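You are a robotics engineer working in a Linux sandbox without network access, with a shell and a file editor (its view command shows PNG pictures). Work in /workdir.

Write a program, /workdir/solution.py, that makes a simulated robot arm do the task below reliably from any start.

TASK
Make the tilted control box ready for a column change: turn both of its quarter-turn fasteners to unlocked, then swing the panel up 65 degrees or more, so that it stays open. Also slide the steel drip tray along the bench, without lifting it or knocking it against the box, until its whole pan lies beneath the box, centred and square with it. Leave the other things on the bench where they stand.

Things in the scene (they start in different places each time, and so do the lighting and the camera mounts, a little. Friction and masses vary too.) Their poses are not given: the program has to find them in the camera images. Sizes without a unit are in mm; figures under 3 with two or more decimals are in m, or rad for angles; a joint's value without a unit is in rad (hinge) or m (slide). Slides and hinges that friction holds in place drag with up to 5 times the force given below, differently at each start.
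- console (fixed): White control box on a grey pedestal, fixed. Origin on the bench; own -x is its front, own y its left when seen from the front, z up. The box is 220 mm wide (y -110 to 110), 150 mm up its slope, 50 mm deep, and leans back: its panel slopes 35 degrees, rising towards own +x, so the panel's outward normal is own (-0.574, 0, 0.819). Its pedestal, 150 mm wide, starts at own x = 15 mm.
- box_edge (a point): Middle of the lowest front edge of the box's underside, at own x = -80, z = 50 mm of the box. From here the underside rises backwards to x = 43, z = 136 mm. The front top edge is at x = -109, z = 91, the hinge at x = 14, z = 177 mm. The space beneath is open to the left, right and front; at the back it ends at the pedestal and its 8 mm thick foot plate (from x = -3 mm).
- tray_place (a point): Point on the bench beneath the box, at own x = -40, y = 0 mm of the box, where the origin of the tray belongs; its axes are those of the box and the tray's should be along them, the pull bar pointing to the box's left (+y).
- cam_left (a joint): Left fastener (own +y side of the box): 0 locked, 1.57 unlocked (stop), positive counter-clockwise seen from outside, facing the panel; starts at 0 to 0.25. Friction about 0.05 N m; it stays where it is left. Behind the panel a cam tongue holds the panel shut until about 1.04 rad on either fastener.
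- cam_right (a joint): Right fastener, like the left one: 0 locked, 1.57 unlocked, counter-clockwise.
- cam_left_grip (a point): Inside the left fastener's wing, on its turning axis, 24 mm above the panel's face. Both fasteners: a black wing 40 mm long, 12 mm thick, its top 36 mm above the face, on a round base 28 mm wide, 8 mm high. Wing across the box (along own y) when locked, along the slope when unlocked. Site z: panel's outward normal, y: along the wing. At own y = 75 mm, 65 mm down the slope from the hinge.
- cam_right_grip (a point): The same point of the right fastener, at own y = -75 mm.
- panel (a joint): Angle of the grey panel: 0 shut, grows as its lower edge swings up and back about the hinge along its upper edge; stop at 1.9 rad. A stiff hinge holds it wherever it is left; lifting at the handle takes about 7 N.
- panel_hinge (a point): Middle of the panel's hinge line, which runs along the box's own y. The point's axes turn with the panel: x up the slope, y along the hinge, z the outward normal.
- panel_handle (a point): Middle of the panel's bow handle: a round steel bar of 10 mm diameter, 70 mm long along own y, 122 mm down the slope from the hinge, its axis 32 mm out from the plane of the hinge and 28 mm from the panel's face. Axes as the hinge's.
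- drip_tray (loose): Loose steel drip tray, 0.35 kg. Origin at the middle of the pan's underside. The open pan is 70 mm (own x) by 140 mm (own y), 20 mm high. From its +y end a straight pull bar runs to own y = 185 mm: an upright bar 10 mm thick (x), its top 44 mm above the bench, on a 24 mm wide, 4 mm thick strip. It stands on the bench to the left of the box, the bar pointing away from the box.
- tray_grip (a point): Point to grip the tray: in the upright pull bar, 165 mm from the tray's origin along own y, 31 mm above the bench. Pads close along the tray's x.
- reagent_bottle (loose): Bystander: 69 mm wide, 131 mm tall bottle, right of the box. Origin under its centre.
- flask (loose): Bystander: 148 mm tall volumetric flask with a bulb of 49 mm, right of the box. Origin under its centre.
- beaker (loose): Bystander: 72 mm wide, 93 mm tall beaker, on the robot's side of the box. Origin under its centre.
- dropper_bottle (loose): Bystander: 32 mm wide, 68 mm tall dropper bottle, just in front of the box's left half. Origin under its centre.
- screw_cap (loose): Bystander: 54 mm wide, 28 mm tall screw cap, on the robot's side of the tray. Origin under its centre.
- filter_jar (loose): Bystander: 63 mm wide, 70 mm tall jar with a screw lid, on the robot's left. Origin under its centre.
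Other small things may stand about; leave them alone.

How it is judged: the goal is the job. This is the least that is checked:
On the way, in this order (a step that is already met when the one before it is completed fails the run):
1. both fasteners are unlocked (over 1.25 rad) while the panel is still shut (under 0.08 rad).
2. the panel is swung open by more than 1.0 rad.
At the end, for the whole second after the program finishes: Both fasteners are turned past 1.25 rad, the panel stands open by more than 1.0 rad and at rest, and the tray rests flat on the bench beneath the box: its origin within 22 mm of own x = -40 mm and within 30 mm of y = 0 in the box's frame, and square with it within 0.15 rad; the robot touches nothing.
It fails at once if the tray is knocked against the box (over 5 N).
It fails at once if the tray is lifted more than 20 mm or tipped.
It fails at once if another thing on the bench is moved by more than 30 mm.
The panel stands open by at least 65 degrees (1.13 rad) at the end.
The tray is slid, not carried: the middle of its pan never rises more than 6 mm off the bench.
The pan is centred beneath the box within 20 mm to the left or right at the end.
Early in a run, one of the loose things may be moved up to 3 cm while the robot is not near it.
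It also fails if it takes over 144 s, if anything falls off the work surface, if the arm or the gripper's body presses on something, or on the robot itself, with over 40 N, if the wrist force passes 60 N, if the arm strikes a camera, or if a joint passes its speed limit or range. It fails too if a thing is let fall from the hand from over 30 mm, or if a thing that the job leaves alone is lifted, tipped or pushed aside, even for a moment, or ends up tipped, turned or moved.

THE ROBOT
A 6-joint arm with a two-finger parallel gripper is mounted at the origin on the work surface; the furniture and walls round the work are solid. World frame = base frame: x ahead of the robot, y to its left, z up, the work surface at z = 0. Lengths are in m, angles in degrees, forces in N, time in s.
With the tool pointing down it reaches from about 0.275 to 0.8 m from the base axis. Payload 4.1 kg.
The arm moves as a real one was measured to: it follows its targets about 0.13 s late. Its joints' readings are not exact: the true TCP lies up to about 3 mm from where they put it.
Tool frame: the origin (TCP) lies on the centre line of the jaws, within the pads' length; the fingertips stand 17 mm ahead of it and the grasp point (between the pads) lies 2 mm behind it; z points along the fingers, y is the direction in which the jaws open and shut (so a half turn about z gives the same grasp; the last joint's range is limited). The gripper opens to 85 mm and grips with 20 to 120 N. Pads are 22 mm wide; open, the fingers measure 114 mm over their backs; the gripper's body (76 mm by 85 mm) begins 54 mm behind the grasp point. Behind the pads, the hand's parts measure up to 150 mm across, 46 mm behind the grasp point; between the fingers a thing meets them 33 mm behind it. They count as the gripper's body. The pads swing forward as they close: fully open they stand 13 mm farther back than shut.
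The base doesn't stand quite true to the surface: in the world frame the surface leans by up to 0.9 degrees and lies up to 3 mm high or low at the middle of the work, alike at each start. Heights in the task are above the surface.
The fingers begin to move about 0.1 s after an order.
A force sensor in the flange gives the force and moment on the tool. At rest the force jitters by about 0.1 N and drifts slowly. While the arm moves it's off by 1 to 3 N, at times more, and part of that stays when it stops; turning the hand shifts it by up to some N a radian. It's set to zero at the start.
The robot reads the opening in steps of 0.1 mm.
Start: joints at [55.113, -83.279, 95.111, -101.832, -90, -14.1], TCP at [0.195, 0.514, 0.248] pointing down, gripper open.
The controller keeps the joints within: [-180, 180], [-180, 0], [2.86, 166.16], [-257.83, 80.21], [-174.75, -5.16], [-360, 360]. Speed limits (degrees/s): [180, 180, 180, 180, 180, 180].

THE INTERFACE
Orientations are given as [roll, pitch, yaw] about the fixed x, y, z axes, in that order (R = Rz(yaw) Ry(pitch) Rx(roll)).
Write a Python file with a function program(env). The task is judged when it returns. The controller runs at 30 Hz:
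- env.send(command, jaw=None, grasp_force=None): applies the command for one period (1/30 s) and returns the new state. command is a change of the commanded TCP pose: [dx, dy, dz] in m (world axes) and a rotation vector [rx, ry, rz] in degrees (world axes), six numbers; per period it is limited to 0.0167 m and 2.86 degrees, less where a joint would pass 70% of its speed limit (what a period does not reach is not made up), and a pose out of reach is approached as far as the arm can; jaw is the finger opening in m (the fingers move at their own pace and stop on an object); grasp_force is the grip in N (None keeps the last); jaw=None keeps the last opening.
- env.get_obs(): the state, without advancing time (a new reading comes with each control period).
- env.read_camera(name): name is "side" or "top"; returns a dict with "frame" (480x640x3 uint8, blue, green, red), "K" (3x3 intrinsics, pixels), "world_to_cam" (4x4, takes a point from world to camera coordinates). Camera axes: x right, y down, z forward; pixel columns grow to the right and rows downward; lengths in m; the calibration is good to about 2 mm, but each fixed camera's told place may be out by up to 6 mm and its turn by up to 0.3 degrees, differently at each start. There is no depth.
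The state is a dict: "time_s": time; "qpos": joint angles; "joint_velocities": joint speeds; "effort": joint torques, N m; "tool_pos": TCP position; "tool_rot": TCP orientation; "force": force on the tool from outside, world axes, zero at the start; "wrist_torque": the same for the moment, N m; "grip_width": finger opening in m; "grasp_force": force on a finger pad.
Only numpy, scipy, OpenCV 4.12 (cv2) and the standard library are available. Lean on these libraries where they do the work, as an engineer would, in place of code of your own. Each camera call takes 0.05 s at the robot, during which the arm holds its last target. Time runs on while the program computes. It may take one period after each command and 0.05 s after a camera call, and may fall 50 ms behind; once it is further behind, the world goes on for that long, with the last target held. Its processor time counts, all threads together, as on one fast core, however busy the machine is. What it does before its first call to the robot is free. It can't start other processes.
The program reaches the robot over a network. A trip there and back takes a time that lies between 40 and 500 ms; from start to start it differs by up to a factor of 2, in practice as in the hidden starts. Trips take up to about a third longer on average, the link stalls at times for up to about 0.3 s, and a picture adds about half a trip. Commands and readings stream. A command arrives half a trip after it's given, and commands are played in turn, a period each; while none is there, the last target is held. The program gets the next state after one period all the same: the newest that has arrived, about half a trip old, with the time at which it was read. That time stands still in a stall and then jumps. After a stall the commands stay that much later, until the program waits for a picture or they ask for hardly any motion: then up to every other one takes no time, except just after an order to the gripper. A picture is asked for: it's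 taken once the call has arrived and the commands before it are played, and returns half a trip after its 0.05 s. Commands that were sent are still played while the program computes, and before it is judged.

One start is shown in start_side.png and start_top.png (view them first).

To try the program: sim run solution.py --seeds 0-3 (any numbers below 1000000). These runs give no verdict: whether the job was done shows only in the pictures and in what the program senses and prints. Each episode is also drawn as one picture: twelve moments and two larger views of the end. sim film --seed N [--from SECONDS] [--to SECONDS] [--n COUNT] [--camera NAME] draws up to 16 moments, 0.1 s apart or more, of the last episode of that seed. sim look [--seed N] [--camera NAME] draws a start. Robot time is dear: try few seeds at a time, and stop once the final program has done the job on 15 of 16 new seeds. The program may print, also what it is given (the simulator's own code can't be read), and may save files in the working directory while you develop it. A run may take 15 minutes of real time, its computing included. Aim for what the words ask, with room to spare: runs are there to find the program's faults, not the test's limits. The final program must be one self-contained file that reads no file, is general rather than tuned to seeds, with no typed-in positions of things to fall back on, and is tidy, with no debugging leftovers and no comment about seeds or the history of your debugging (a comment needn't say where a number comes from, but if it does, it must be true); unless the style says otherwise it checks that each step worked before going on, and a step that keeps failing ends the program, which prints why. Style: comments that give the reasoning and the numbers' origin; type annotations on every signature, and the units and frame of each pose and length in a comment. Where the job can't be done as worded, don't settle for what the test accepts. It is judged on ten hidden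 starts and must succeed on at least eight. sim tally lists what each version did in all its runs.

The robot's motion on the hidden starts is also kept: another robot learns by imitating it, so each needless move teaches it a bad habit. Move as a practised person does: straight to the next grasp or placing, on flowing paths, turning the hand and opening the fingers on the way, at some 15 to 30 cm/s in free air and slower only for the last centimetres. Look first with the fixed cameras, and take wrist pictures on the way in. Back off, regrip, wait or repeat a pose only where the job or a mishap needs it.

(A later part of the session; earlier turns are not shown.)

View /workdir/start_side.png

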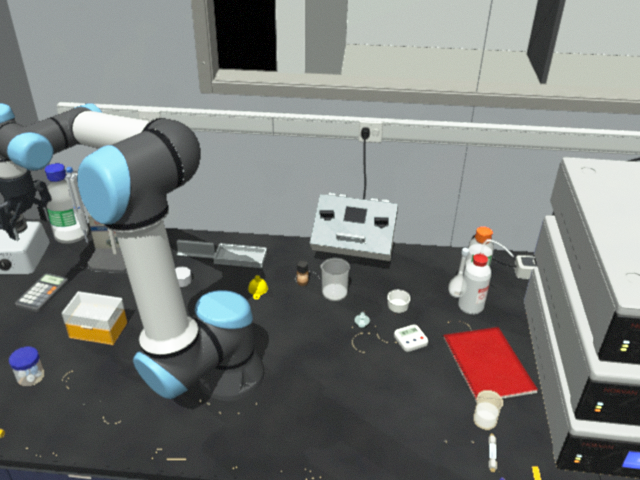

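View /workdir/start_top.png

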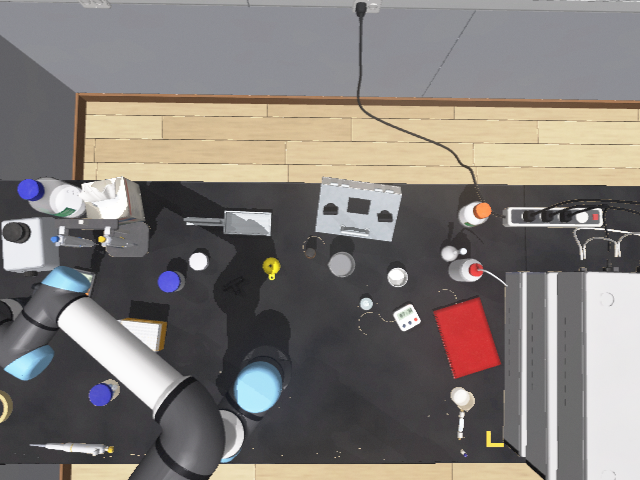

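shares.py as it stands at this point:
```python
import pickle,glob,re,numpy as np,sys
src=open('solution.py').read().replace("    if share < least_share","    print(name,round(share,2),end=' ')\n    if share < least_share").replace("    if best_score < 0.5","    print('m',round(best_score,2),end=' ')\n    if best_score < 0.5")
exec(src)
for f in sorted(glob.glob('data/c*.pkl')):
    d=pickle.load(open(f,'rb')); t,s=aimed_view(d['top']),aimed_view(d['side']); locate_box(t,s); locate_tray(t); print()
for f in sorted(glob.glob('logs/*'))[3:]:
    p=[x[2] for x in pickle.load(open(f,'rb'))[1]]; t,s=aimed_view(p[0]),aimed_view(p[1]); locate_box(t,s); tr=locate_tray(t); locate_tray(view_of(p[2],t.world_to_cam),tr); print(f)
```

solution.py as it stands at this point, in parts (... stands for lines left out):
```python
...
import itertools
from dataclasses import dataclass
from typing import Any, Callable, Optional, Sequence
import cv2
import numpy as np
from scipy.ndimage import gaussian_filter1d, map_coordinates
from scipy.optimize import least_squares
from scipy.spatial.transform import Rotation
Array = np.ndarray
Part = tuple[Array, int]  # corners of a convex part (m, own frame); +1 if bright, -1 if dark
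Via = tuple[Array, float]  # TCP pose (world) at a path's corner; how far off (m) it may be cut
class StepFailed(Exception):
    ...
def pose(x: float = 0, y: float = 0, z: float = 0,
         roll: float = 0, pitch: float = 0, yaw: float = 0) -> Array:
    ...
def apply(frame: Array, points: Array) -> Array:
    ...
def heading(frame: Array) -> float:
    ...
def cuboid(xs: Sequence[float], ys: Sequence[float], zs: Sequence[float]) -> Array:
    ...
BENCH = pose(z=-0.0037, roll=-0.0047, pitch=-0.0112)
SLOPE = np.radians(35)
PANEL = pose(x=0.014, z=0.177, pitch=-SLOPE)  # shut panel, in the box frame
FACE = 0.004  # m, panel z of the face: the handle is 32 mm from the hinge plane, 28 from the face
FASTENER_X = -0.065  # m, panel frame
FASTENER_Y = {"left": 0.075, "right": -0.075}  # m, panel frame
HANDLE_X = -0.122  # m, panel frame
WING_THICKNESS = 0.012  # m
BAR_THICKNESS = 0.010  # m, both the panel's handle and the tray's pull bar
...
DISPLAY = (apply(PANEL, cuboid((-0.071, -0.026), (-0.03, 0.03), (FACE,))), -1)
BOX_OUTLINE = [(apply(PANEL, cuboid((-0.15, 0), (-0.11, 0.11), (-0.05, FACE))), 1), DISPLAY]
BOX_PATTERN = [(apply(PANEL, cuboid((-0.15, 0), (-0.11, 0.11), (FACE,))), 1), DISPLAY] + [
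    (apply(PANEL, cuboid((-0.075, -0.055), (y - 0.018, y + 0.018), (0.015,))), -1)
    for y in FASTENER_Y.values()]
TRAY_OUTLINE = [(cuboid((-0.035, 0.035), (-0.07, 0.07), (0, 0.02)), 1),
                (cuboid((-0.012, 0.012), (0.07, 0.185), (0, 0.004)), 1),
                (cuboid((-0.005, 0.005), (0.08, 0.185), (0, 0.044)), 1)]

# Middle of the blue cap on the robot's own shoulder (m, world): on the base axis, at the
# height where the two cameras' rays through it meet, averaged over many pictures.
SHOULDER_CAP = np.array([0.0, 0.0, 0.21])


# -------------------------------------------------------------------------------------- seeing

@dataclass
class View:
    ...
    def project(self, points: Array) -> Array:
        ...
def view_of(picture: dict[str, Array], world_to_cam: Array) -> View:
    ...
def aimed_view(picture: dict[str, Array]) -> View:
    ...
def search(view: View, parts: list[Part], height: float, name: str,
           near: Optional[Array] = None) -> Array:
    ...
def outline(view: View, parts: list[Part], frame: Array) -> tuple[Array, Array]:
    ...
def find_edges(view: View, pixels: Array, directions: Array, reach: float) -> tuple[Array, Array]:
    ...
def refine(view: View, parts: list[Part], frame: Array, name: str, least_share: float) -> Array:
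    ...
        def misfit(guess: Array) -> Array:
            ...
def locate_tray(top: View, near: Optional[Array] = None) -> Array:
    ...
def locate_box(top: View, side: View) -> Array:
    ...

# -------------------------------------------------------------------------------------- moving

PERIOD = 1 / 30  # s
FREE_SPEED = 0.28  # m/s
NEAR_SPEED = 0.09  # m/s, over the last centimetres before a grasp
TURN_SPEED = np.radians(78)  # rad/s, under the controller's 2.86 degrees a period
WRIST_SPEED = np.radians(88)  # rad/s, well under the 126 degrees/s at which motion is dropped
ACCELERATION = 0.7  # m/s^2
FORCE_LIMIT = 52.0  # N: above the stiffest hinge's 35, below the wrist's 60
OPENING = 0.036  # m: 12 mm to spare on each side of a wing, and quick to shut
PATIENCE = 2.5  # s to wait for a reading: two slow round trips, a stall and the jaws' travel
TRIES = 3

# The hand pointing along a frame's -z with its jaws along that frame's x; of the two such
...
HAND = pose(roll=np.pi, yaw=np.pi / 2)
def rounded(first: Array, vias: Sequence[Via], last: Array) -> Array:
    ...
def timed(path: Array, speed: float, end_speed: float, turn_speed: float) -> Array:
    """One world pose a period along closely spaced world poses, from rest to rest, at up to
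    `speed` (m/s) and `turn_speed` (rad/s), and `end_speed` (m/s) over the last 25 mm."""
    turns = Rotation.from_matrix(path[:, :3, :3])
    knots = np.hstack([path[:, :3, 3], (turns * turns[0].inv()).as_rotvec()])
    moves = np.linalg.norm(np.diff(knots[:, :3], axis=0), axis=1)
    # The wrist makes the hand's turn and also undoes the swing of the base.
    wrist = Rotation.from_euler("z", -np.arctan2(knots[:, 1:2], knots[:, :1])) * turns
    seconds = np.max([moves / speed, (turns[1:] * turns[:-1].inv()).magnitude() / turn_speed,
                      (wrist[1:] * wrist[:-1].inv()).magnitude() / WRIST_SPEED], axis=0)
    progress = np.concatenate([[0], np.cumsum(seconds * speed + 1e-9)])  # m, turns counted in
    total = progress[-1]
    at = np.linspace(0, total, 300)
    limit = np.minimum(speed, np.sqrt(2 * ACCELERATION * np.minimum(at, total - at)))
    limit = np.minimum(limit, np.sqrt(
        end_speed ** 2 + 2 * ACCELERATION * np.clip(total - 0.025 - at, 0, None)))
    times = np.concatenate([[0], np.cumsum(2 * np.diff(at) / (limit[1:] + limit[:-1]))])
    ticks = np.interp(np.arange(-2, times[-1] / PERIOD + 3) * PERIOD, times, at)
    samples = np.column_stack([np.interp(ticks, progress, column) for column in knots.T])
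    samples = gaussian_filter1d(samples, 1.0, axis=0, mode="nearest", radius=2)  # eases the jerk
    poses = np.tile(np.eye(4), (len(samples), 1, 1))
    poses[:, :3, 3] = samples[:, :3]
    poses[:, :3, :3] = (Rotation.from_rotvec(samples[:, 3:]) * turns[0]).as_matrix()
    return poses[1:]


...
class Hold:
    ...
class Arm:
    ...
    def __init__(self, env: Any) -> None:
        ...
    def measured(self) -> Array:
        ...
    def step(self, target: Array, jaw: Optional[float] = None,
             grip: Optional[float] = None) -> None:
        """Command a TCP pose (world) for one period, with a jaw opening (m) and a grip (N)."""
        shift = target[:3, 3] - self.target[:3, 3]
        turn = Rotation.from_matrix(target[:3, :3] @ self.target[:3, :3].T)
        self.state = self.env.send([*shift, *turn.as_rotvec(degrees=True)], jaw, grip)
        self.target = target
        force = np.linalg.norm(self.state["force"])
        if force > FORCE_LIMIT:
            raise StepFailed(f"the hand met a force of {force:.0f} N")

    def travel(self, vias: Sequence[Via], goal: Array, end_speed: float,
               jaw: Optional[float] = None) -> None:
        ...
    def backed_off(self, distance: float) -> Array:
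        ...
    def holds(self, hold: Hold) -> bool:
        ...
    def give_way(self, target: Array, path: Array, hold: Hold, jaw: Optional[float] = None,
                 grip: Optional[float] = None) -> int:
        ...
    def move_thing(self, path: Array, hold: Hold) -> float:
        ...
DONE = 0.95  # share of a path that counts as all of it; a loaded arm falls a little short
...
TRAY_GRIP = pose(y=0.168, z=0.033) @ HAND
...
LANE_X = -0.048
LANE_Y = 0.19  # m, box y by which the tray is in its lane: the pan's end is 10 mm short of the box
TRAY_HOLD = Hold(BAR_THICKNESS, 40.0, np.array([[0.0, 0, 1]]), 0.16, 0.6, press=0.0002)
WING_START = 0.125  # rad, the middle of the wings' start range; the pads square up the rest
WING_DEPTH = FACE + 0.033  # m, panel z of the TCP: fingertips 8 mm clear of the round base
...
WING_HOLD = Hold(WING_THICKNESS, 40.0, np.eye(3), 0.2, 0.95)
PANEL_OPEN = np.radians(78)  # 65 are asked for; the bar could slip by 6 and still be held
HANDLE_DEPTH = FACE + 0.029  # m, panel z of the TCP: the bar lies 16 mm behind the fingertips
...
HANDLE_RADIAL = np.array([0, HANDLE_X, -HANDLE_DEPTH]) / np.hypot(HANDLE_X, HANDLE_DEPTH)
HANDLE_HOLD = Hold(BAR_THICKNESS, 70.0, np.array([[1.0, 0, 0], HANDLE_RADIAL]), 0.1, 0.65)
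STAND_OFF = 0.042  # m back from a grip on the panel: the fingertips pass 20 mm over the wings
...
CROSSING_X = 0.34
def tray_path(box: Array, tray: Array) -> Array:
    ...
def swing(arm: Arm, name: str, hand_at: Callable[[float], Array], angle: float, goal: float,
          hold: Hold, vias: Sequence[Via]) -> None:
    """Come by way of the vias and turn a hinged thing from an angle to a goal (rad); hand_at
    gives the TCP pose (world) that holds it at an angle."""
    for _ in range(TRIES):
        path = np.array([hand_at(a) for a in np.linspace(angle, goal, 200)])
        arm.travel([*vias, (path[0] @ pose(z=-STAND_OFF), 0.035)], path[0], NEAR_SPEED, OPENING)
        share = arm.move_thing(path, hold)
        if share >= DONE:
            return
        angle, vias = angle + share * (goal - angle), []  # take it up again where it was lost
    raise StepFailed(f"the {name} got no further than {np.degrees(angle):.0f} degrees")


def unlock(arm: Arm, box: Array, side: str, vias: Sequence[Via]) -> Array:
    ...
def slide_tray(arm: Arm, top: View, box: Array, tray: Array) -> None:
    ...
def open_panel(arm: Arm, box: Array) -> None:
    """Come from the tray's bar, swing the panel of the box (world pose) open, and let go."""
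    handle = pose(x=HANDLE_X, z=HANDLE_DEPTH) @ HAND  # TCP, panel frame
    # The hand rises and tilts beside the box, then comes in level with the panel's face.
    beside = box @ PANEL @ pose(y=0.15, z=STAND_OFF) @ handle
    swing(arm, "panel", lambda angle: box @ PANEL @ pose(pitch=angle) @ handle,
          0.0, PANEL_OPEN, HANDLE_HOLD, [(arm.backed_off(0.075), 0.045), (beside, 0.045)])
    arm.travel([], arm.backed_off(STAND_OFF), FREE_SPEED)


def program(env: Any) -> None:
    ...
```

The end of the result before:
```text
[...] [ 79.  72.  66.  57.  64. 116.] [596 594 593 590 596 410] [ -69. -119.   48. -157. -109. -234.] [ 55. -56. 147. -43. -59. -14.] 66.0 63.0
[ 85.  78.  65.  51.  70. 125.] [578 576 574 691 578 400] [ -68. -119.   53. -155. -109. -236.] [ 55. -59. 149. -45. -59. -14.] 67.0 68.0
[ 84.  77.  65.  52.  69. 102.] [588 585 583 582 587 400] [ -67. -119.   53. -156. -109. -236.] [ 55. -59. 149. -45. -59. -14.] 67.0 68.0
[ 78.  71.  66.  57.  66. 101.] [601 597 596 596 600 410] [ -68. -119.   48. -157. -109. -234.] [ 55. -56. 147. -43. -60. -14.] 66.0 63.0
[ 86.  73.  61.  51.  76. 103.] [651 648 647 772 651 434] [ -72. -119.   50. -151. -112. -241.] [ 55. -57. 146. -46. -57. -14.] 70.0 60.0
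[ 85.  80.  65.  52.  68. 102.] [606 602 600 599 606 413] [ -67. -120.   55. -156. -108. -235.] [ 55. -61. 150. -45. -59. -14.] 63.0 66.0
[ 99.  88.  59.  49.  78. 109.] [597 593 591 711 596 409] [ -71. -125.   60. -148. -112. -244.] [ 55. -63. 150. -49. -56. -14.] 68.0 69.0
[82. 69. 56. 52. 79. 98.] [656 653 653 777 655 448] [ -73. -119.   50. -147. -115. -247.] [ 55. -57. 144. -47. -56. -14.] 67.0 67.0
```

```bash
cd /workdir; python3 - <<'E'
s=open('solution.py').read()
def rep(a,b):
    global s
    assert s.count(a)==1,a
    s=s.replace(a,b)
a=s.index("    # The wrist makes the hand's turn"); b=s.index("    progress = np.concatenate")
s=s[:a]+'''    # The base swings to follow the wrist; the wrist undoes that swing and makes the hand's turn.
    x, y, _ = (path[:, :3, 3] - WRIST_TO_TCP * path[:, :3, 2]).T
    base = np.arctan2(y, x) - np.arcsin(WRIST_OFFSET / np.hypot(x, y))
    wrist = Rotation.from_euler("z", -base[:, None]) * turns
    seconds = np.max([moves / speed,
                      (turns[1:] * turns[:-1].inv()).magnitude() / turn_speed,
                      (wrist[1:] * wrist[:-1].inv()).magnitude() / JOINT_SPEED,
                      np.abs(np.diff(base)) / JOINT_SPEED], axis=0)
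'''+s[b:]
rep("WRIST_SPEED = np.radians(88)  # rad/s, well under the 126 degrees/s at which motion is dropped\n",
"JOINT_SPEED = np.radians(100)  # rad/s; above 126 degrees/s the controller drops part of a move\n")
rep("TRIES = 3\n","""TRIES = 3

# From a UR5e's dimensions, which reproduce the start pose from the start joints.
WRIST_TO_TCP = 0.256  # m along the tool's z
WRIST_OFFSET = 0.133  # m, from the plane through the base axis in which the arm folds
""")
rep('''# Middle of the blue cap on the robot's own shoulder (m, world): on the base axis, at the
# height where the two cameras' rays through it meet, averaged over many pictures.
SHOULDER_CAP = np.array([0.0, 0.0, 0.21])''','''# Middle of the blue cap on the robot's own shoulder (m, world), all but on the base axis: where
# the two cameras' rays through it meet on average, trimmed so that sight and touch agree.
SHOULDER_CAP = np.array([0.001, 0.001, 0.21])''')
rep('''        self.state = self.env.send([*shift, *turn.as_rotvec(degrees=True)], jaw, grip)
        self.target = target
        force = np.linalg.norm(self.state["force"])
        if force > FORCE_LIMIT:
''','''        before = self.state
        self.state = self.env.send([*shift, *turn.as_rotvec(degrees=True)], jaw, grip)
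        self.target = target
        # Two readings in a row: a single one may catch the pads' tap as they shut.
        force = min(np.linalg.norm(state["force"]) for state in (before, self.state))
        if force > FORCE_LIMIT and self.state["time_s"] > before["time_s"]:
''')
open('solution.py','w').write(s)
E
cat > offline.py <<'E'
import solution as S, numpy as np, itertools, pickle, glob, cv2
from solution import *
np.set_printoptions(precision=0,suppress=True,linewidth=200)
d=[.1625,0,0,.1333,.0997,.2559];a=[0,-.425,-.3922,0,0,0];al=[np.pi/2,0,0,np.pi/2,-np.pi/2,0]
def fk(q):
    T=np.diag([-1.,-1,1,1]);Z=[]
    for i in range(6):
        Z.append(T); c,s=np.cos(q[i]),np.sin(q[i]);ca,sa=np.cos(al[i]),np.sin(al[i])
        T=T@np.array([[c,-s*ca,s*sa,a[i]*c],[s,c*ca,-c*sa,a[i]*s],[0,sa,ca,d[i]],[0,0,0,1]])
    return T@pose(yaw=np.pi/2),np.array([np.r_[np.cross(z[:3,2],T[:3,3]-z[:3,3]),z[:3,2]] for z in Z]).T
class Env:
    def __init__(s):
        s.q=np.radians([55.113,-83.279,95.111,-101.832,-90,-14.1]); s.T=fk(s.q)[0]; s.w=.085; s.Q=[s.q]; s.P=[]; s.C=[]
    def get_obs(s): return dict(time_s=len(s.Q)/30,tool_pos=s.T[:3,3].copy(),tool_rot=Rotation.from_matrix(s.T[:3,:3]).as_euler('xyz',True),force=np.zeros(3),grip_width=.0105 if s.w==0 else s.w,grasp_force=30*(s.w==0))
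    def read_camera(s,n): return dict(frame=np.zeros((4,4,3),np.uint8),K=0)
    def send(s,c,jaw=None,g=None):
        if jaw is not None: s.w=jaw
        s.T=s.T.copy(); s.T[:3,3]+=c[:3]; s.T[:3,:3]=Rotation.from_rotvec(c[3:],True).as_matrix()@s.T[:3,:3]
        for _ in range(3):
            T,J=fk(s.q); s.q=s.q+np.linalg.solve(J,np.r_[s.T[:3,3]-T[:3,3],Rotation.from_matrix(s.T[:3,:3]@T[:3,:3].T).as_rotvec()])
        s.Q.append(s.q); s.P.append(s.T); s.C.append(c); return s.get_obs()
S.aimed_view=lambda p:View(0,0,0)
for bx,by,ba,tx,ty,ta in [(.48,-.215,6,.41,0,-12),(.48,-.215,-10,.41,.1,12),(.515,-.32,6,.5,.1,-12),(.515,-.32,-10,.41,-.01,12),(.48,-.32,6,.41,.1,12),(.515,-.215,-10,.51,0,0)]:
    S.locate_box=lambda *a:BENCH@pose(bx,by,yaw=np.radians(ba)); S.locate_tray=lambda *a:BENCH@pose(tx,ty,yaw=np.radians(ta))
    e=Env(); S.program(e); Q=np.degrees(e.Q); C=np.array(e.C)
    print(len(Q)/30,abs(np.diff(Q,axis=0)).max(0)*30,Q.min(0),Q.max(0),np.linalg.norm(C[:,3:],axis=1).max().round(2),(np.linalg.norm(np.diff(C[:,:3],axis=0),axis=1).max()*900).round(1))
E
python3 offline.py; python3 - <<'E'
from solution import *
import pickle,glob
for f in sorted(glob.glob('data/c*.pkl')):
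    d=pickle.load(open(f,'rb')); t,s=aimed_view(d['top']),aimed_view(d['side']); b=locate_box(t,s); tr=locate_tray(t)
    im=d['side']['frame'].astype(int); m=((im[...,2]-im[...,0]>35)&(im[...,2]-im[...,1]>18)).astype(np.uint8); m[:250]=0;m[310:]=0;m[:,:270]=0;m[:,350:]=0
    v,u=np.nonzero(m); T=np.linalg.inv(s.world_to_cam); r=T[:3,:3]@np.linalg.solve(s.intrinsics,[u.mean(),v.mean(),1]); p=T[:3,3]+r*(.022-T[2,3])/r[2]
    worst=1
    for a in np.radians(np.arange(0,360,30)):
        path=tray_path(b,pose(.03*np.cos(a),.03*np.sin(a))@tr)@np.linalg.inv(TRAY_GRIP)
        q=(np.linalg.inv(path)@np.r_[p,1])[:,:2]; worst=min(worst,np.linalg.norm(np.clip(abs(q)-[.035,.07],0,None),axis=1).min()-.016)
    print((p[:2]*1e3).round(),(apply(np.linalg.inv(b),p)[:2]*1e3).round(),round(worst*1e3))
E
```

```text
Done: both fasteners unlocked, tray under the box, panel open.
21.0 [ 90.  86.  53.  65.  66. 102.] [ -74. -132.   65. -142. -114.  -71.] [ 55. -67. 150. -51. -55. 106.] 2.6 2.1
Done: both fasteners unlocked, tray under the box, panel open.
21.2 [ 90.  85.  68.  63.  63. 100.] [ -68. -126.   60. -158. -106.  -52.] [ 55. -64. 153. -46. -60. 102.] 2.6 2.2
Done: both fasteners unlocked, tray under the box, panel open.
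22.7 [ 78.  67.  52.  52.  74. 104.] [ -73. -118.   48. -146. -117.  -72.] [ 55. -55. 141. -48. -55. 116.] 2.6 2.9
Done: both fasteners unlocked, tray under the box, panel open.
21.6 [75. 68. 70. 70. 67. 93.] [ -69. -119.   39. -158. -109.  -53.] [ 55. -51. 144. -40. -60.  90.] 2.6 2.3
Done: both fasteners unlocked, tray under the box, panel open.
22.466666666666665 [81. 70. 44. 49. 71. 97.] [ -79. -119.   57. -141. -118.  -76.] [ 55. -61. 143. -52. -55.  97.] 2.6 2.7
Done: both fasteners unlocked, tray under the box, panel open.
20.166666666666668 [78. 71. 71. 77. 57. 98.] [ -63. -119.   52. -162. -105.  -46.] [ 55. -59. 149. -43. -62. 100.] 2.6 2.0
[ 345. -108.] [-143.  130.] 42
[ 349. -125.] [-175.  155.] 64
[ 348. -120.] [-167.  161.] 48
[ 347. -142.] [-144.  163.] 34
[ 347. -147.] [-163.   83.] 64
[ 349. -149.] [-171.  105.] 66
[ 344. -134.] [-165.  151.] 62
[ 346. -142.] [-145.   86.] 46
[ 347. -154.] [-161.   63.] 62
[ 348. -108.] [-151.  198.] 51
[ 345. -133.] [-163.  122.] 58
[ 346. -110.] [-184.  180.] 48
```

```bash
cd /workdir; python3 - <<'E'
s=open('solution.py').read()
a='''        angle, vias = angle + share * (goal - angle), []  # take it up again where it was lost
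'''
assert a in s
s=s.replace(a,a+'''        arm.travel([], arm.backed_off(STAND_OFF), FREE_SPEED)
''')
open('solution.py','w').write(s)
E
cat > fault.py <<'E'

_h0=Arm.holds; _st={'n':0,'tray':0,'p':0}
def _h(s,hold):
    r=_h0(s,hold)
    if r and hold is WING_HOLD:
        _st['n']+=1
        if _st['n']==35: return False
    if r and hold is HANDLE_HOLD:
        _st['p']+=1
        if _st['p']==40: return False
    return r
Arm.holds=_h
_l0=locate_tray
def locate_tray(top,near=None):
    r=_l0(top,near); _st['tray']+=1
    return r@pose(y=.04) if _st['tray']==2 else r
E
cat solution.py fault.py wrap.py > dev.py; sim run dev.py --seeds 10 | tee o.txt; python3 final.py $(grep -o 'logs/.*pkl' o.txt); cat solution.py
```

```text
seed 10: ran (41.57 s)
  peaks (forces smoothed over 0.04 s; joint_speed as a share of its limit): {'wrist_N': 54.24, 'joint_speed': 0.52}
  printed:
    logs/223323947.pkl
    box [ 507.  -311.1] -6.8
    tray [459.   10.8] 8.1
    t7.5 share 0.151 end [-1.3 -0.2 -0.4] Fmax 15 w 11.0-12.0 q3 123
    t12.5 share 0.985 end [-2.9  0.7 -0.9] Fmax 15 w 11.1-15.5 q3 122
    felt [ 509.8 -310.7] -6.8
    t17.9 share 0.985 end [ 1.5  0.2 -0. ] Fmax 40 w 11.1-11.5 q3 136
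    felt [ 507.7 -310.2] -6.8
    tray [460.   30.4] 8.2
    t23.9 share 0.000 end [326.8 -83.5  -0. ] Fmax 2 w 0.0-0.0 q3 125
    tray [465.8  -9.2] 8.2
    t31.1 share 0.982 end [ 0.  -0.   0.1] Fmax 6 w 9.3-9.6 q3 122
    t35.3 share 0.221 end [-0.1  4.  77.8] Fmax 15 w 7.7-9.2 q3 114
    Stopped: the hand met a force of 54 N.
seed 10 drawn, picture: /workdir/pics/film_44_10.png
1 run
logs/223323947.pkl tray x -48.4 y 0.2 yaw -0.5 n134 panel 86
"""Make the control box ready for a column change: fasteners, drip tray, panel.

The fasteners come first because they are fixed, while the tray may still be moved early on.
The panel comes last because, once open, it stands where the wrist passes with the tray.

Lengths are in m, angles in rad, forces in N. Frames:
  world  the robot's base.
  bench  the world tilted onto the work surface, z = 0 on it.
  box    origin on the bench, -x its front, y its left, z up.
  panel  origin in the middle of the hinge, x up the slope, y along the hinge, z outward.
  tray   origin under the middle of the pan, y along the pull bar, z up.
  tool   origin at the TCP, z along the fingers, y the way the jaws move.
A pose is a 4x4 matrix that takes points from its own frame to the frame named beside it.
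"""
import itertools
from dataclasses import dataclass
from typing import Any, Callable, Optional, Sequence

import cv2
import numpy as np
from scipy.ndimage import gaussian_filter1d, map_coordinates
from scipy.optimize import least_squares
from scipy.spatial.transform import Rotation

Array = np.ndarray
Part = tuple[Array, int]  # corners of a convex part (m, own frame); +1 if bright, -1 if dark
Via = tuple[Array, float]  # TCP pose (world) at a path's corner; how far off (m) it may be cut


class StepFailed(Exception):
    """A step did not work; the text says why."""


def pose(x: float = 0, y: float = 0, z: float = 0,
         roll: float = 0, pitch: float = 0, yaw: float = 0) -> Array:
    """Pose from a place (m) and turns about the fixed x, y, z axes (rad) of its parent frame."""
    matrix = np.eye(4)
    matrix[:3, :3] = Rotation.from_euler("xyz", [roll, pitch, yaw]).as_matrix()
    matrix[:3, 3] = x, y, z
    return matrix


def apply(frame: Array, points: Array) -> Array:
    """Take points (m, last axis xyz) from a pose's own frame to its parent frame."""
    return points @ frame[:3, :3].T + frame[:3, 3]


def heading(frame: Array) -> float:
    """Turn of a pose's x axis about its parent's z axis (rad)."""
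    return float(np.arctan2(frame[1, 0], frame[0, 0]))


def cuboid(xs: Sequence[float], ys: Sequence[float], zs: Sequence[float]) -> Array:
    """Corners of an axis-parallel block from its limits (m, any frame)."""
    return np.array(list(itertools.product(xs, ys, zs)), float)


# ---------------------------------------------------------------------------------- the things

# The bench in the world frame. The base stands alike at each start; this is the plane through
# five points that were touched with the fingertips (within 0.2 mm of all five).
BENCH = pose(z=-0.0037, roll=-0.0047, pitch=-0.0112)

SLOPE = np.radians(35)
PANEL = pose(x=0.014, z=0.177, pitch=-SLOPE)  # shut panel, in the box frame
FACE = 0.004  # m, panel z of the face: the handle is 32 mm from the hinge plane, 28 from the face
FASTENER_X = -0.065  # m, panel frame
FASTENER_Y = {"left": 0.075, "right": -0.075}  # m, panel frame
HANDLE_X = -0.122  # m, panel frame
WING_THICKNESS = 0.012  # m
BAR_THICKNESS = 0.010  # m, both the panel's handle and the tray's pull bar

# Models for the cameras (m; box frame, tray frame). The size of the panel's dark display and
# the near end of the upright pull bar were read off camera pictures; the rest is the task's.
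DISPLAY = (apply(PANEL, cuboid((-0.071, -0.026), (-0.03, 0.03), (FACE,))), -1)
BOX_OUTLINE = [(apply(PANEL, cuboid((-0.15, 0), (-0.11, 0.11), (-0.05, FACE))), 1), DISPLAY]
BOX_PATTERN = [(apply(PANEL, cuboid((-0.15, 0), (-0.11, 0.11), (FACE,))), 1), DISPLAY] + [
    (apply(PANEL, cuboid((-0.075, -0.055), (y - 0.018, y + 0.018), (0.015,))), -1)
    for y in FASTENER_Y.values()]
TRAY_OUTLINE = [(cuboid((-0.035, 0.035), (-0.07, 0.07), (0, 0.02)), 1),
                (cuboid((-0.012, 0.012), (0.07, 0.185), (0, 0.004)), 1),
                (cuboid((-0.005, 0.005), (0.08, 0.185), (0, 0.044)), 1)]

# Middle of the blue cap on the robot's own shoulder (m, world), all but on the base axis: where
# the two cameras' rays through it meet on average, trimmed so that sight and touch agree.
SHOULDER_CAP = np.array([0.001, 0.001, 0.21])


# -------------------------------------------------------------------------------------- seeing

@dataclass
class View:
    """A picture with its calibration."""
    grey: Array
    intrinsics: Array  # px
    world_to_cam: Array  # pose of the world in the camera frame

    def project(self, points: Array) -> Array:
        """Pixels (column, row) of points (m, world)."""
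        rays = apply(self.world_to_cam, points) @ self.intrinsics.T
        return rays[..., :2] / rays[..., 2:]


def view_of(picture: dict[str, Array], world_to_cam: Array) -> View:
    """A camera reading as a View, with the given pose of the world in the camera frame."""
    grey = cv2.cvtColor(picture["frame"], cv2.COLOR_BGR2GRAY).astype(np.float32)
    return View(grey, picture["K"], world_to_cam)


def aimed_view(picture: dict[str, Array]) -> View:
    """Turn the told camera pose so that the robot's shoulder cap appears where it is seen.

    The told pose can be out by over 10 mm at the bench, as much as the wings are thick. Most
    of that is one shift of the whole picture, which a single known point takes out.
    """
    view = view_of(picture, picture["world_to_cam"])
    colours = picture["frame"].astype(np.int16)
    blue = (colours[..., 0] - colours[..., 2] > 20).astype(np.uint8)  # holds in shadow too
    _, labels, _, centres = cv2.connectedComponentsWithStats(blue)
    expected = view.project(SHOULDER_CAP)
    label = labels[round(expected[1]), round(expected[0])]
    if label == 0 or np.linalg.norm(centres[label] - expected) > 10:  # px, twice the worst error
        raise StepFailed("the robot's shoulder cap is not where the camera should see it")
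    seen, told = (np.linalg.solve(view.intrinsics, [*pixel, 1])
                  for pixel in (centres[label], expected))
    turn = np.eye(4)
    turn[:3, :3] = Rotation.align_vectors([seen], [told])[0].as_matrix()
    view.world_to_cam = turn @ view.world_to_cam
    return view


def search(view: View, parts: list[Part], height: float, name: str,
           near: Optional[Array] = None) -> Array:
    """Rough world pose of a thing, by matching its plan, at a height (m), to the top view:
    anywhere in reach, or within 45 mm of a world pose `near`."""
    cell = 0.004  # m, a little over a pixel
    xs, ys = np.arange(0.15, 0.85, cell), np.arange(-0.65, 0.65, cell)  # m, bench: the reach
    grid = apply(BENCH, np.stack(np.broadcast_arrays(xs[:, None], ys[None], height), axis=-1))
    plan = cv2.remap(view.grey, view.project(grid).astype(np.float32), None, cv2.INTER_LINEAR)
    plan = np.clip(plan, 70, 130)  # keeps only dark or bright, whatever the lighting
    best_score, best = -1.0, np.eye(4)
    for yaw in np.radians(np.arange(-28, 29, 4)):
        shapes = [apply(pose(yaw=yaw), corners)[:, :2] / cell for corners, _ in parts]
        low, high = np.vstack(shapes).min(0) - 4, np.vstack(shapes).max(0) + 4  # a dark rim
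        template = np.zeros(np.ceil(high - low).astype(int), np.float32)
        for shape, (_, shade) in zip(shapes, parts):
            hull = cv2.convexHull(np.round(shape - low)[:, ::-1].astype(np.int32))
            cv2.fillConvexPoly(template, hull, float(shade > 0))
        scores = cv2.matchTemplate(plan, template, cv2.TM_CCOEFF_NORMED)
        x, y = xs[:scores.shape[0]] - low[0] * cell, ys[:scores.shape[1]] - low[1] * cell
        if near is not None:
            scores[np.hypot(x[:, None] - near[0, 3], y - near[1, 3]) > 0.045] = -1
        _, score, _, (column, row) = cv2.minMaxLoc(scores)
        if score > best_score:
            best_score, best = score, BENCH @ pose(x[row], y[column], yaw=yaw)
    if best_score < 0.5:
        raise StepFailed(f"the {name} is not to be seen (best match {best_score:.2f})")
    return best


def outline(view: View, parts: list[Part], frame: Array) -> tuple[Array, Array]:
    """Points (m, own frame) a pixel apart on the outline of a thing at a world pose, and the
    unit image directions that lead from bright to dark across it."""
    pixels = [view.project(apply(frame, corners)).astype(np.float32) for corners, _ in parts]
    hulls = [cv2.convexHull(part, returnPoints=False)[:, 0] for part in pixels]
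    points, directions = [], []
    for k, (corners, shade) in enumerate(parts):
        others = [pixels[m][hulls[m]] for m in range(len(parts))
                  if m != k and shade > 0 and parts[m][1] > 0]
        for i, j in zip(hulls[k], np.roll(hulls[k], -1)):
            side = pixels[k][j] - pixels[k][i]
            length = np.linalg.norm(side)
            for share in np.arange(2, length - 2) / length:  # corners are blurred: leave 2 px
                outward = np.array([side[1], -side[0]]) / length
                beyond = (pixels[k][i] + share * side + outward).tolist()
                if all(cv2.pointPolygonTest(other, beyond, True) < -1 for other in others):
                    points.append(corners[i] + share * (corners[j] - corners[i]))
                    directions.append(shade * outward)
    return np.array(points), np.array(directions)


def find_edges(view: View, pixels: Array, directions: Array, reach: float) -> tuple[Array, Array]:
    """Offset (px) along each direction to the bright-to-dark edge within reach (px) of each
    pixel, and whether there is one."""
    steps = np.arange(-reach - 1.5, reach + 1.6, 0.25)
    probes = pixels[:, None] + steps[None, :, None] * directions[:, None]
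    profile = map_coordinates(view.grey, [probes[..., 1], probes[..., 0]], order=1)
    drop, offsets = profile[:, :-8] - profile[:, 8:], steps[4:-4]  # over 2 px, the blur's width
    dark_drop = np.where(profile[:, 8:] < 115, drop, 0)  # bench and display are darker than 115
    peak, strength = dark_drop.argmax(1), dark_drop.max(1)
    weights = np.clip(drop - 0.6 * strength[:, None], 0, None)
    weights *= np.abs(offsets - offsets[peak, None]) < 1.3
    found = (strength > 35) & (peak > 1) & (peak < len(offsets) - 2)
    return weights @ offsets / (weights.sum(1) + 1e-9), found


def refine(view: View, parts: list[Part], frame: Array, name: str, least_share: float) -> Array:
    """World pose of a thing on the bench, by fitting its outline to the edges near a rough
    world pose. At least the given share of the outline must then lie on an edge."""
    for reach in (5, 3, 2):  # px
        points, directions = outline(view, parts, frame)
        pixels = view.project(apply(frame, points))
        offsets, found = find_edges(view, pixels, directions, reach)
        if not found.any():
            raise StepFailed(f"the {name}'s outline is not to be seen")
        edges = pixels + offsets[:, None] * directions

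        def misfit(guess: Array) -> Array:
            """Distances (px) to the edges after a move by own x, y (m) and yaw (rad), less
            the amount (px) by which blur swells bright things."""
            moved = view.project(apply(frame @ pose(guess[0], guess[1], yaw=guess[2]), points))
            return (((moved - edges) * directions).sum(1) - guess[3])[found]

        fit = least_squares(misfit, np.zeros(4), loss="cauchy", f_scale=reach / 4,
                            x_scale=[0.003, 0.003, 0.03, 1])
        frame = frame @ pose(fit.x[0], fit.x[1], yaw=fit.x[2])
    share = np.sum(np.abs(fit.fun) < 0.8) / len(points)  # px; a true edge is within about 0.3
    if share < least_share:
        raise StepFailed(f"only {share:.0%} of the {name}'s outline fits the picture")
    return frame


def locate_tray(top: View, near: Optional[Array] = None) -> Array:
    """World pose of the tray, given its last known world pose if there is one."""
    return refine(top, TRAY_OUTLINE, search(top, TRAY_OUTLINE, 0.015, "tray", near), "tray", 0.65)


def locate_box(top: View, side: View) -> Array:
    """World pose of the box. The side camera looks along x, so it only helps with y."""
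    # Part of the outline lies against the bright floor or wall, where no edge is looked for.
    box = refine(top, BOX_OUTLINE, search(top, BOX_PATTERN, 0.14, "box"), "box", 0.45)
    box[1, 3] = (box[1, 3] + refine(side, BOX_OUTLINE, box, "box", 0.3)[1, 3]) / 2
    return box


# -------------------------------------------------------------------------------------- moving

PERIOD = 1 / 30  # s
FREE_SPEED = 0.28  # m/s
NEAR_SPEED = 0.09  # m/s, over the last centimetres before a grasp
TURN_SPEED = np.radians(78)  # rad/s, under the controller's 2.86 degrees a period
JOINT_SPEED = np.radians(100)  # rad/s; above 126 degrees/s the controller drops part of a move
ACCELERATION = 0.7  # m/s^2
FORCE_LIMIT = 52.0  # N: above the stiffest hinge's 35, below the wrist's 60
OPENING = 0.036  # m: 12 mm to spare on each side of a wing, and quick to shut
PATIENCE = 2.5  # s to wait for a reading: two slow round trips, a stall and the jaws' travel
TRIES = 3

# From a UR5e's dimensions, which reproduce the start pose from the start joints.
WRIST_TO_TCP = 0.256  # m along the tool's z
WRIST_OFFSET = 0.133  # m, from the plane through the base axis in which the arm folds

# The hand pointing along a frame's -z with its jaws along that frame's x; of the two such
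# grasps, this is the one the hand starts nearest to.
HAND = pose(roll=np.pi, yaw=np.pi / 2)


def rounded(first: Array, vias: Sequence[Via], last: Array) -> Array:
    """Closely spaced world poses from one world pose to another, along straight lines between
    the vias, with the corners rounded."""
    corners = [first, *(corner for corner, _ in vias), last]
    start = Rotation.from_matrix(first[:3, :3])
    knots = np.array([[*c[:3, 3], *(Rotation.from_matrix(c[:3, :3]) * start.inv()).as_rotvec()]
                      for c in corners])
    lengths = np.linalg.norm(np.diff(knots[:, :3], axis=0), axis=1) + 1e-9
    share = np.linspace(0, 1, 40)[:, None]
    pieces, here = [], knots[0]
    for k, (_, radius) in enumerate(vias, 1):
        before = min(radius / lengths[k - 1], 0.8 if k == 1 else 0.5)
        after = min(radius / lengths[k], 0.8 if k == len(knots) - 2 else 0.5)
        enter = knots[k] + before * (knots[k - 1] - knots[k])
        leave = knots[k] + after * (knots[k + 1] - knots[k])
        pieces.append(here + share * (enter - here))
        pieces.append((1 - share) ** 2 * enter + 2 * share * (1 - share) * knots[k]
                      + share ** 2 * leave)
        here = leave
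    pieces.append(here + share * (knots[-1] - here))
    dense = np.vstack(pieces)
    path = np.tile(np.eye(4), (len(dense), 1, 1))
    path[:, :3, 3] = dense[:, :3]
    path[:, :3, :3] = (Rotation.from_rotvec(dense[:, 3:]) * start).as_matrix()
    return path


def timed(path: Array, speed: float, end_speed: float, turn_speed: float) -> Array:
    """One world pose a period along closely spaced world poses, from rest to rest, at up to
    `speed` (m/s) and `turn_speed` (rad/s), and `end_speed` (m/s) over the last 25 mm."""
    turns = Rotation.from_matrix(path[:, :3, :3])
    knots = np.hstack([path[:, :3, 3], (turns * turns[0].inv()).as_rotvec()])
    moves = np.linalg.norm(np.diff(knots[:, :3], axis=0), axis=1)
    # The base swings to follow the wrist; the wrist undoes that swing and makes the hand's turn.
    x, y, _ = (path[:, :3, 3] - WRIST_TO_TCP * path[:, :3, 2]).T
    base = np.arctan2(y, x) - np.arcsin(WRIST_OFFSET / np.hypot(x, y))
    wrist = Rotation.from_euler("z", -base[:, None]) * turns
    seconds = np.max([moves / speed,
                      (turns[1:] * turns[:-1].inv()).magnitude() / turn_speed,
                      (wrist[1:] * wrist[:-1].inv()).magnitude() / JOINT_SPEED,
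                      np.abs(np.diff(base)) / JOINT_SPEED], axis=0)
    progress = np.concatenate([[0], np.cumsum(seconds * speed + 1e-9)])  # m, turns counted in
    total = progress[-1]
    at = np.linspace(0, total, 300)
    limit = np.minimum(speed, np.sqrt(2 * ACCELERATION * np.minimum(at, total - at)))
    limit = np.minimum(limit, np.sqrt(
        end_speed ** 2 + 2 * ACCELERATION * np.clip(total - 0.025 - at, 0, None)))
    times = np.concatenate([[0], np.cumsum(2 * np.diff(at) / (limit[1:] + limit[:-1]))])
    ticks = np.interp(np.arange(-2, times[-1] / PERIOD + 3) * PERIOD, times, at)
    samples = np.column_stack([np.interp(ticks, progress, column) for column in knots.T])
    samples = gaussian_filter1d(samples, 1.0, axis=0, mode="nearest", radius=2)  # eases the jerk
    poses = np.tile(np.eye(4), (len(samples), 1, 1))
    poses[:, :3, 3] = samples[:, :3]
    poses[:, :3, :3] = (Rotation.from_rotvec(samples[:, 3:]) * turns[0]).as_matrix()
    return poses[1:]


@dataclass
class Hold:
    """How a thing is held while it is moved."""
    thickness: float  # m, between the pads
    grip: float  # N
    give: Array  # rows: unit directions (tool frame) in which the thing leads the hand
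    speed: float  # m/s
    turn_speed: float  # rad/s
    press: float = 0.0  # m along the fingers by which the hand leans on the thing's support


class Arm:
    """The robot, commanded in absolute poses."""

    def __init__(self, env: Any) -> None:
        self.env = env
        self.state = env.get_obs()
        self.target = self.measured()  # commanded TCP pose, world
        self.yielded = np.zeros(3)  # m, world: how far a held thing has led the hand off its path

    def measured(self) -> Array:
        """World pose of the TCP in the newest state."""
        return pose(*self.state["tool_pos"], *np.radians(self.state["tool_rot"]))

    def step(self, target: Array, jaw: Optional[float] = None,
             grip: Optional[float] = None) -> None:
        """Command a TCP pose (world) for one period, with a jaw opening (m) and a grip (N)."""
        shift = target[:3, 3] - self.target[:3, 3]
        turn = Rotation.from_matrix(target[:3, :3] @ self.target[:3, :3].T)
        before = self.state
        self.state = self.env.send([*shift, *turn.as_rotvec(degrees=True)], jaw, grip)
        self.target = target
        # Two readings in a row: a single one may catch the pads' tap as they shut.
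        force = min(np.linalg.norm(state["force"]) for state in (before, self.state))
        if force > FORCE_LIMIT and self.state["time_s"] > before["time_s"]:
            raise StepFailed(f"the hand met a force of {force:.0f} N")

    def travel(self, vias: Sequence[Via], goal: Array, end_speed: float,
               jaw: Optional[float] = None) -> None:
        """Move in free air to a TCP pose (world), no faster than `end_speed` (m/s) near it,
        and set the jaw opening (m) on the way."""
        path = rounded(self.target, vias, goal)
        for target in timed(path, FREE_SPEED, end_speed, TURN_SPEED):
            self.step(target, jaw)
            jaw = None

    def backed_off(self, distance: float) -> Array:
        """The commanded TCP pose (world), drawn back along the fingers by a distance (m)."""
        return self.target @ pose(z=-distance)

    def holds(self, hold: Hold) -> bool:
        """Whether the thing lies flat between the pads, which sink in by up to 2 mm."""
        excess = self.state["grip_width"] - hold.thickness
        return -0.004 < excess < 0.002 and self.state["grasp_force"] > 10

    def give_way(self, target: Array, path: Array, hold: Hold, jaw: Optional[float] = None,
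                 grip: Optional[float] = None) -> int:
        """Like step(), but let the held thing lead the hand off its path (world poses).
        Returns the index of the pose on the path that the hand is read to have reached.

        The arm bends by about 1 mm under 10 N, so its joints show where the thing pulls it,
        and moving the target there takes the strain off. Unlike force feedback, this does not
        overshoot when readings are late, nor mind the force sensor's drift as the hand turns.
        """
        hand = self.measured()
        gaps = (path - hand)[:, :3] * [0.1, 0.1, 0.1, 1]  # axes count as 0.1 m long
        reached = int(np.linalg.norm(gaps, axis=(1, 2)).argmin())
        if self.state["grasp_force"] > 3:  # before contact, a late reading shows the approach
            off_path = hand[:3, 3] + hold.press * hand[:3, 2] - path[reached, :3, 3]
            give = hold.give @ hand[:3, :3].T
            self.yielded += 0.4 * give.T @ give @ (off_path - self.yielded)  # 0.4: no jerks
        self.step(pose(*self.yielded) @ target, jaw, grip)
        return reached

    def move_thing(self, path: Array, hold: Hold) -> float:
        """Grasp a thing at the first of a path's TCP poses (world), take it along the path and
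        let go. Returns the share of the path (0 to 1) over which it was seen to be held."""
        self.yielded = np.zeros(3)
        waiting = round(PATIENCE / PERIOD)
        # The lightest grip first: off centre, one pad meets the thing before the other.
        self.step(path[0], jaw=0.0, grip=20.0)
        for _ in range(waiting):
            self.give_way(path[0], path, hold)
            if self.holds(hold):
                break
        held = 0
        if self.holds(hold):
            targets = timed(path, hold.speed, hold.speed, hold.turn_speed)
            for tick in range(len(targets) + waiting):
                reached = self.give_way(targets[min(tick, len(targets) - 1)], path, hold,
                                        grip=hold.grip if tick == 0 else None)
                if not self.holds(hold):
                    break
                held = reached
                if tick >= len(targets) and held >= 0.98 * (len(path) - 1):
                    break
        self.step(self.target, jaw=OPENING)
        for _ in range(5):  # with the arm's own lag, enough for the pads to come free
            self.step(self.target)
        return held / (len(path) - 1)


# ------------------------------------------------------------------------------------- the job

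DONE = 0.95  # share of a path that counts as all of it; a loaded arm falls a little short

# TCP in the tray frame. At y = 168 mm the pads (22 mm) are wholly on the bar, and the gripper's
# body ends up some 20 mm from the box's side; the fingertips stay 12 mm above the strip.
TRAY_GRIP = pose(y=0.168, z=0.033) @ HAND
# m, box x of the tray's origin. At the nominal -40 mm the pan would pass the foot plate by
# 2 mm, less than the cameras' error; this passes it by 10 mm, the pan still wholly under the box.
LANE_X = -0.048
LANE_Y = 0.19  # m, box y by which the tray is in its lane: the pan's end is 10 mm short of the box
TRAY_HOLD = Hold(BAR_THICKNESS, 40.0, np.array([[0.0, 0, 1]]), 0.16, 0.6, press=0.0002)

WING_START = 0.125  # rad, the middle of the wings' start range; the pads square up the rest
WING_DEPTH = FACE + 0.033  # m, panel z of the TCP: fingertips 8 mm clear of the round base
# 40 N across the 22 mm pads holds 0.9 N m; the stiffest fastener takes 0.25.
WING_HOLD = Hold(WING_THICKNESS, 40.0, np.eye(3), 0.2, 0.95)

PANEL_OPEN = np.radians(78)  # 65 are asked for; the bar could slip by 6 and still be held
HANDLE_DEPTH = FACE + 0.029  # m, panel z of the TCP: the bar lies 16 mm behind the fingertips
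# The hinge fixes the handle's distance from it and its place along it. Friction alone carries
# the lift of up to 35 N, hence the firm grip.
HANDLE_RADIAL = np.array([0, HANDLE_X, -HANDLE_DEPTH]) / np.hypot(HANDLE_X, HANDLE_DEPTH)
HANDLE_HOLD = Hold(BAR_THICKNESS, 70.0, np.array([[1.0, 0, 0], HANDLE_RADIAL]), 0.1, 0.65)

STAND_OFF = 0.042  # m back from a grip on the panel: the fingertips pass 20 mm over the wings
# m, world x at which the hand crosses in front of the base: outside the arm's inner limit of
# 0.275 m, yet well short of the tall things along the back of the bench.
CROSSING_X = 0.34


def tray_path(box: Array, tray: Array) -> Array:
    """TCP poses (world) that slide the tray from its world pose to under the box (world pose).

    The tray is lined up first, then goes straight in from the side: other things stand in
    front of the box, and the foot plate is behind the lane.
    """
    start = np.linalg.inv(box) @ tray
    x, y = start[:2, 3]
    along = np.linspace(0, 1, 400)
    merge = np.clip(along * y / max(y - LANE_Y, 0.03), 0, 1)
    merge = merge ** 2 * (3 - 2 * merge)
    return np.array([box @ pose(x + m * (LANE_X - x), (1 - a) * y, yaw=(1 - m) * heading(start))
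                     @ TRAY_GRIP for a, m in zip(along, merge)])


def swing(arm: Arm, name: str, hand_at: Callable[[float], Array], angle: float, goal: float,
          hold: Hold, vias: Sequence[Via]) -> None:
    """Come by way of the vias and turn a hinged thing from an angle to a goal (rad); hand_at
    gives the TCP pose (world) that holds it at an angle."""
    for _ in range(TRIES):
        path = np.array([hand_at(a) for a in np.linspace(angle, goal, 200)])
        arm.travel([*vias, (path[0] @ pose(z=-STAND_OFF), 0.035)], path[0], NEAR_SPEED, OPENING)
        share = arm.move_thing(path, hold)
        if share >= DONE:
            return
        angle, vias = angle + share * (goal - angle), []  # take it up again where it was lost
        arm.travel([], arm.backed_off(STAND_OFF), FREE_SPEED)
    raise StepFailed(f"the {name} got no further than {np.degrees(angle):.0f} degrees")


def unlock(arm: Arm, box: Array, side: str, vias: Sequence[Via]) -> Array:
    """Come by way of the vias and unlock one fastener of the box (world pose). Returns the
    box's world pose, corrected by where the fastener was felt to be."""
    axis = box @ PANEL @ pose(FASTENER_X, FASTENER_Y[side], WING_DEPTH)
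    swing(arm, f"{side} fastener", lambda angle: axis @ pose(yaw=angle) @ HAND,
          WING_START, np.pi / 2, WING_HOLD, vias)
    # With the true axis at (a, b) from the expected one (m, panel frame), the pads draw the hand
    # to (a, 0), and a quarter turn about the axis takes it on to (a + b, b). The box's height
    # is known, so an error up the slope is one of its place on the bench.
    x, y = (np.linalg.inv(axis) @ arm.target)[:2, 3]
    return box @ pose(x=(x - y) / np.cos(SLOPE), y=y)


def slide_tray(arm: Arm, top: View, box: Array, tray: Array) -> None:
    """Come from a fastener and slide the tray, last seen at a world pose, under the box (world
    pose). `top` supplies the top camera's calibration."""
    vias = [(arm.backed_off(STAND_OFF), 0.025)]
    for _ in range(TRIES):
        # The tray may have been moved since it was last seen.
        tray = locate_tray(view_of(arm.env.read_camera("top"), top.world_to_cam), tray)
        path = tray_path(box, tray)
        arm.travel([*vias, (pose(z=0.11) @ path[0], 0.075)], path[0], NEAR_SPEED)
        share = arm.move_thing(path, TRAY_HOLD)
        if share >= DONE:
            return
        # The wrist hides the pan until it is drawn up and back by 0.1 m.
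        tray, vias = path[round(share * (len(path) - 1))] @ np.linalg.inv(TRAY_GRIP), []
        arm.travel([(arm.backed_off(0.1), 0.03)], pose(x=-0.1) @ arm.backed_off(0.1), FREE_SPEED)
    raise StepFailed("the tray could not be held by its pull bar")


def open_panel(arm: Arm, box: Array) -> None:
    """Come from the tray's bar, swing the panel of the box (world pose) open, and let go."""
    handle = pose(x=HANDLE_X, z=HANDLE_DEPTH) @ HAND  # TCP, panel frame
    # The hand rises and tilts beside the box, then comes in level with the panel's face.
    beside = box @ PANEL @ pose(y=0.15, z=STAND_OFF) @ handle
    swing(arm, "panel", lambda angle: box @ PANEL @ pose(pitch=angle) @ handle,
          0.0, PANEL_OPEN, HANDLE_HOLD, [(arm.backed_off(0.075), 0.045), (beside, 0.045)])
    arm.travel([], arm.backed_off(STAND_OFF), FREE_SPEED)


def program(env: Any) -> None:
    """Do the job, or print why it was given up."""
    try:
        arm = Arm(env)
        top, side = (aimed_view(env.read_camera(name)) for name in ("top", "side"))
        box, tray = locate_box(top, side), locate_tray(top)
        # The far fastener first, so that the near one leaves the hand on the tray's side.
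        crossing = pose(x=CROSSING_X, z=arm.target[2, 3]) @ HAND
        box = unlock(arm, box, "right", [(crossing, 0.2)])
        box = unlock(arm, box, "left", [(arm.backed_off(STAND_OFF), 0.025)])
        slide_tray(arm, top, box, tray)
        open_panel(arm, box)
        print("Done: both fasteners unlocked, tray under the box, panel open.")
    except StepFailed as failure:
        print(f"Stopped: {failure}.")
```

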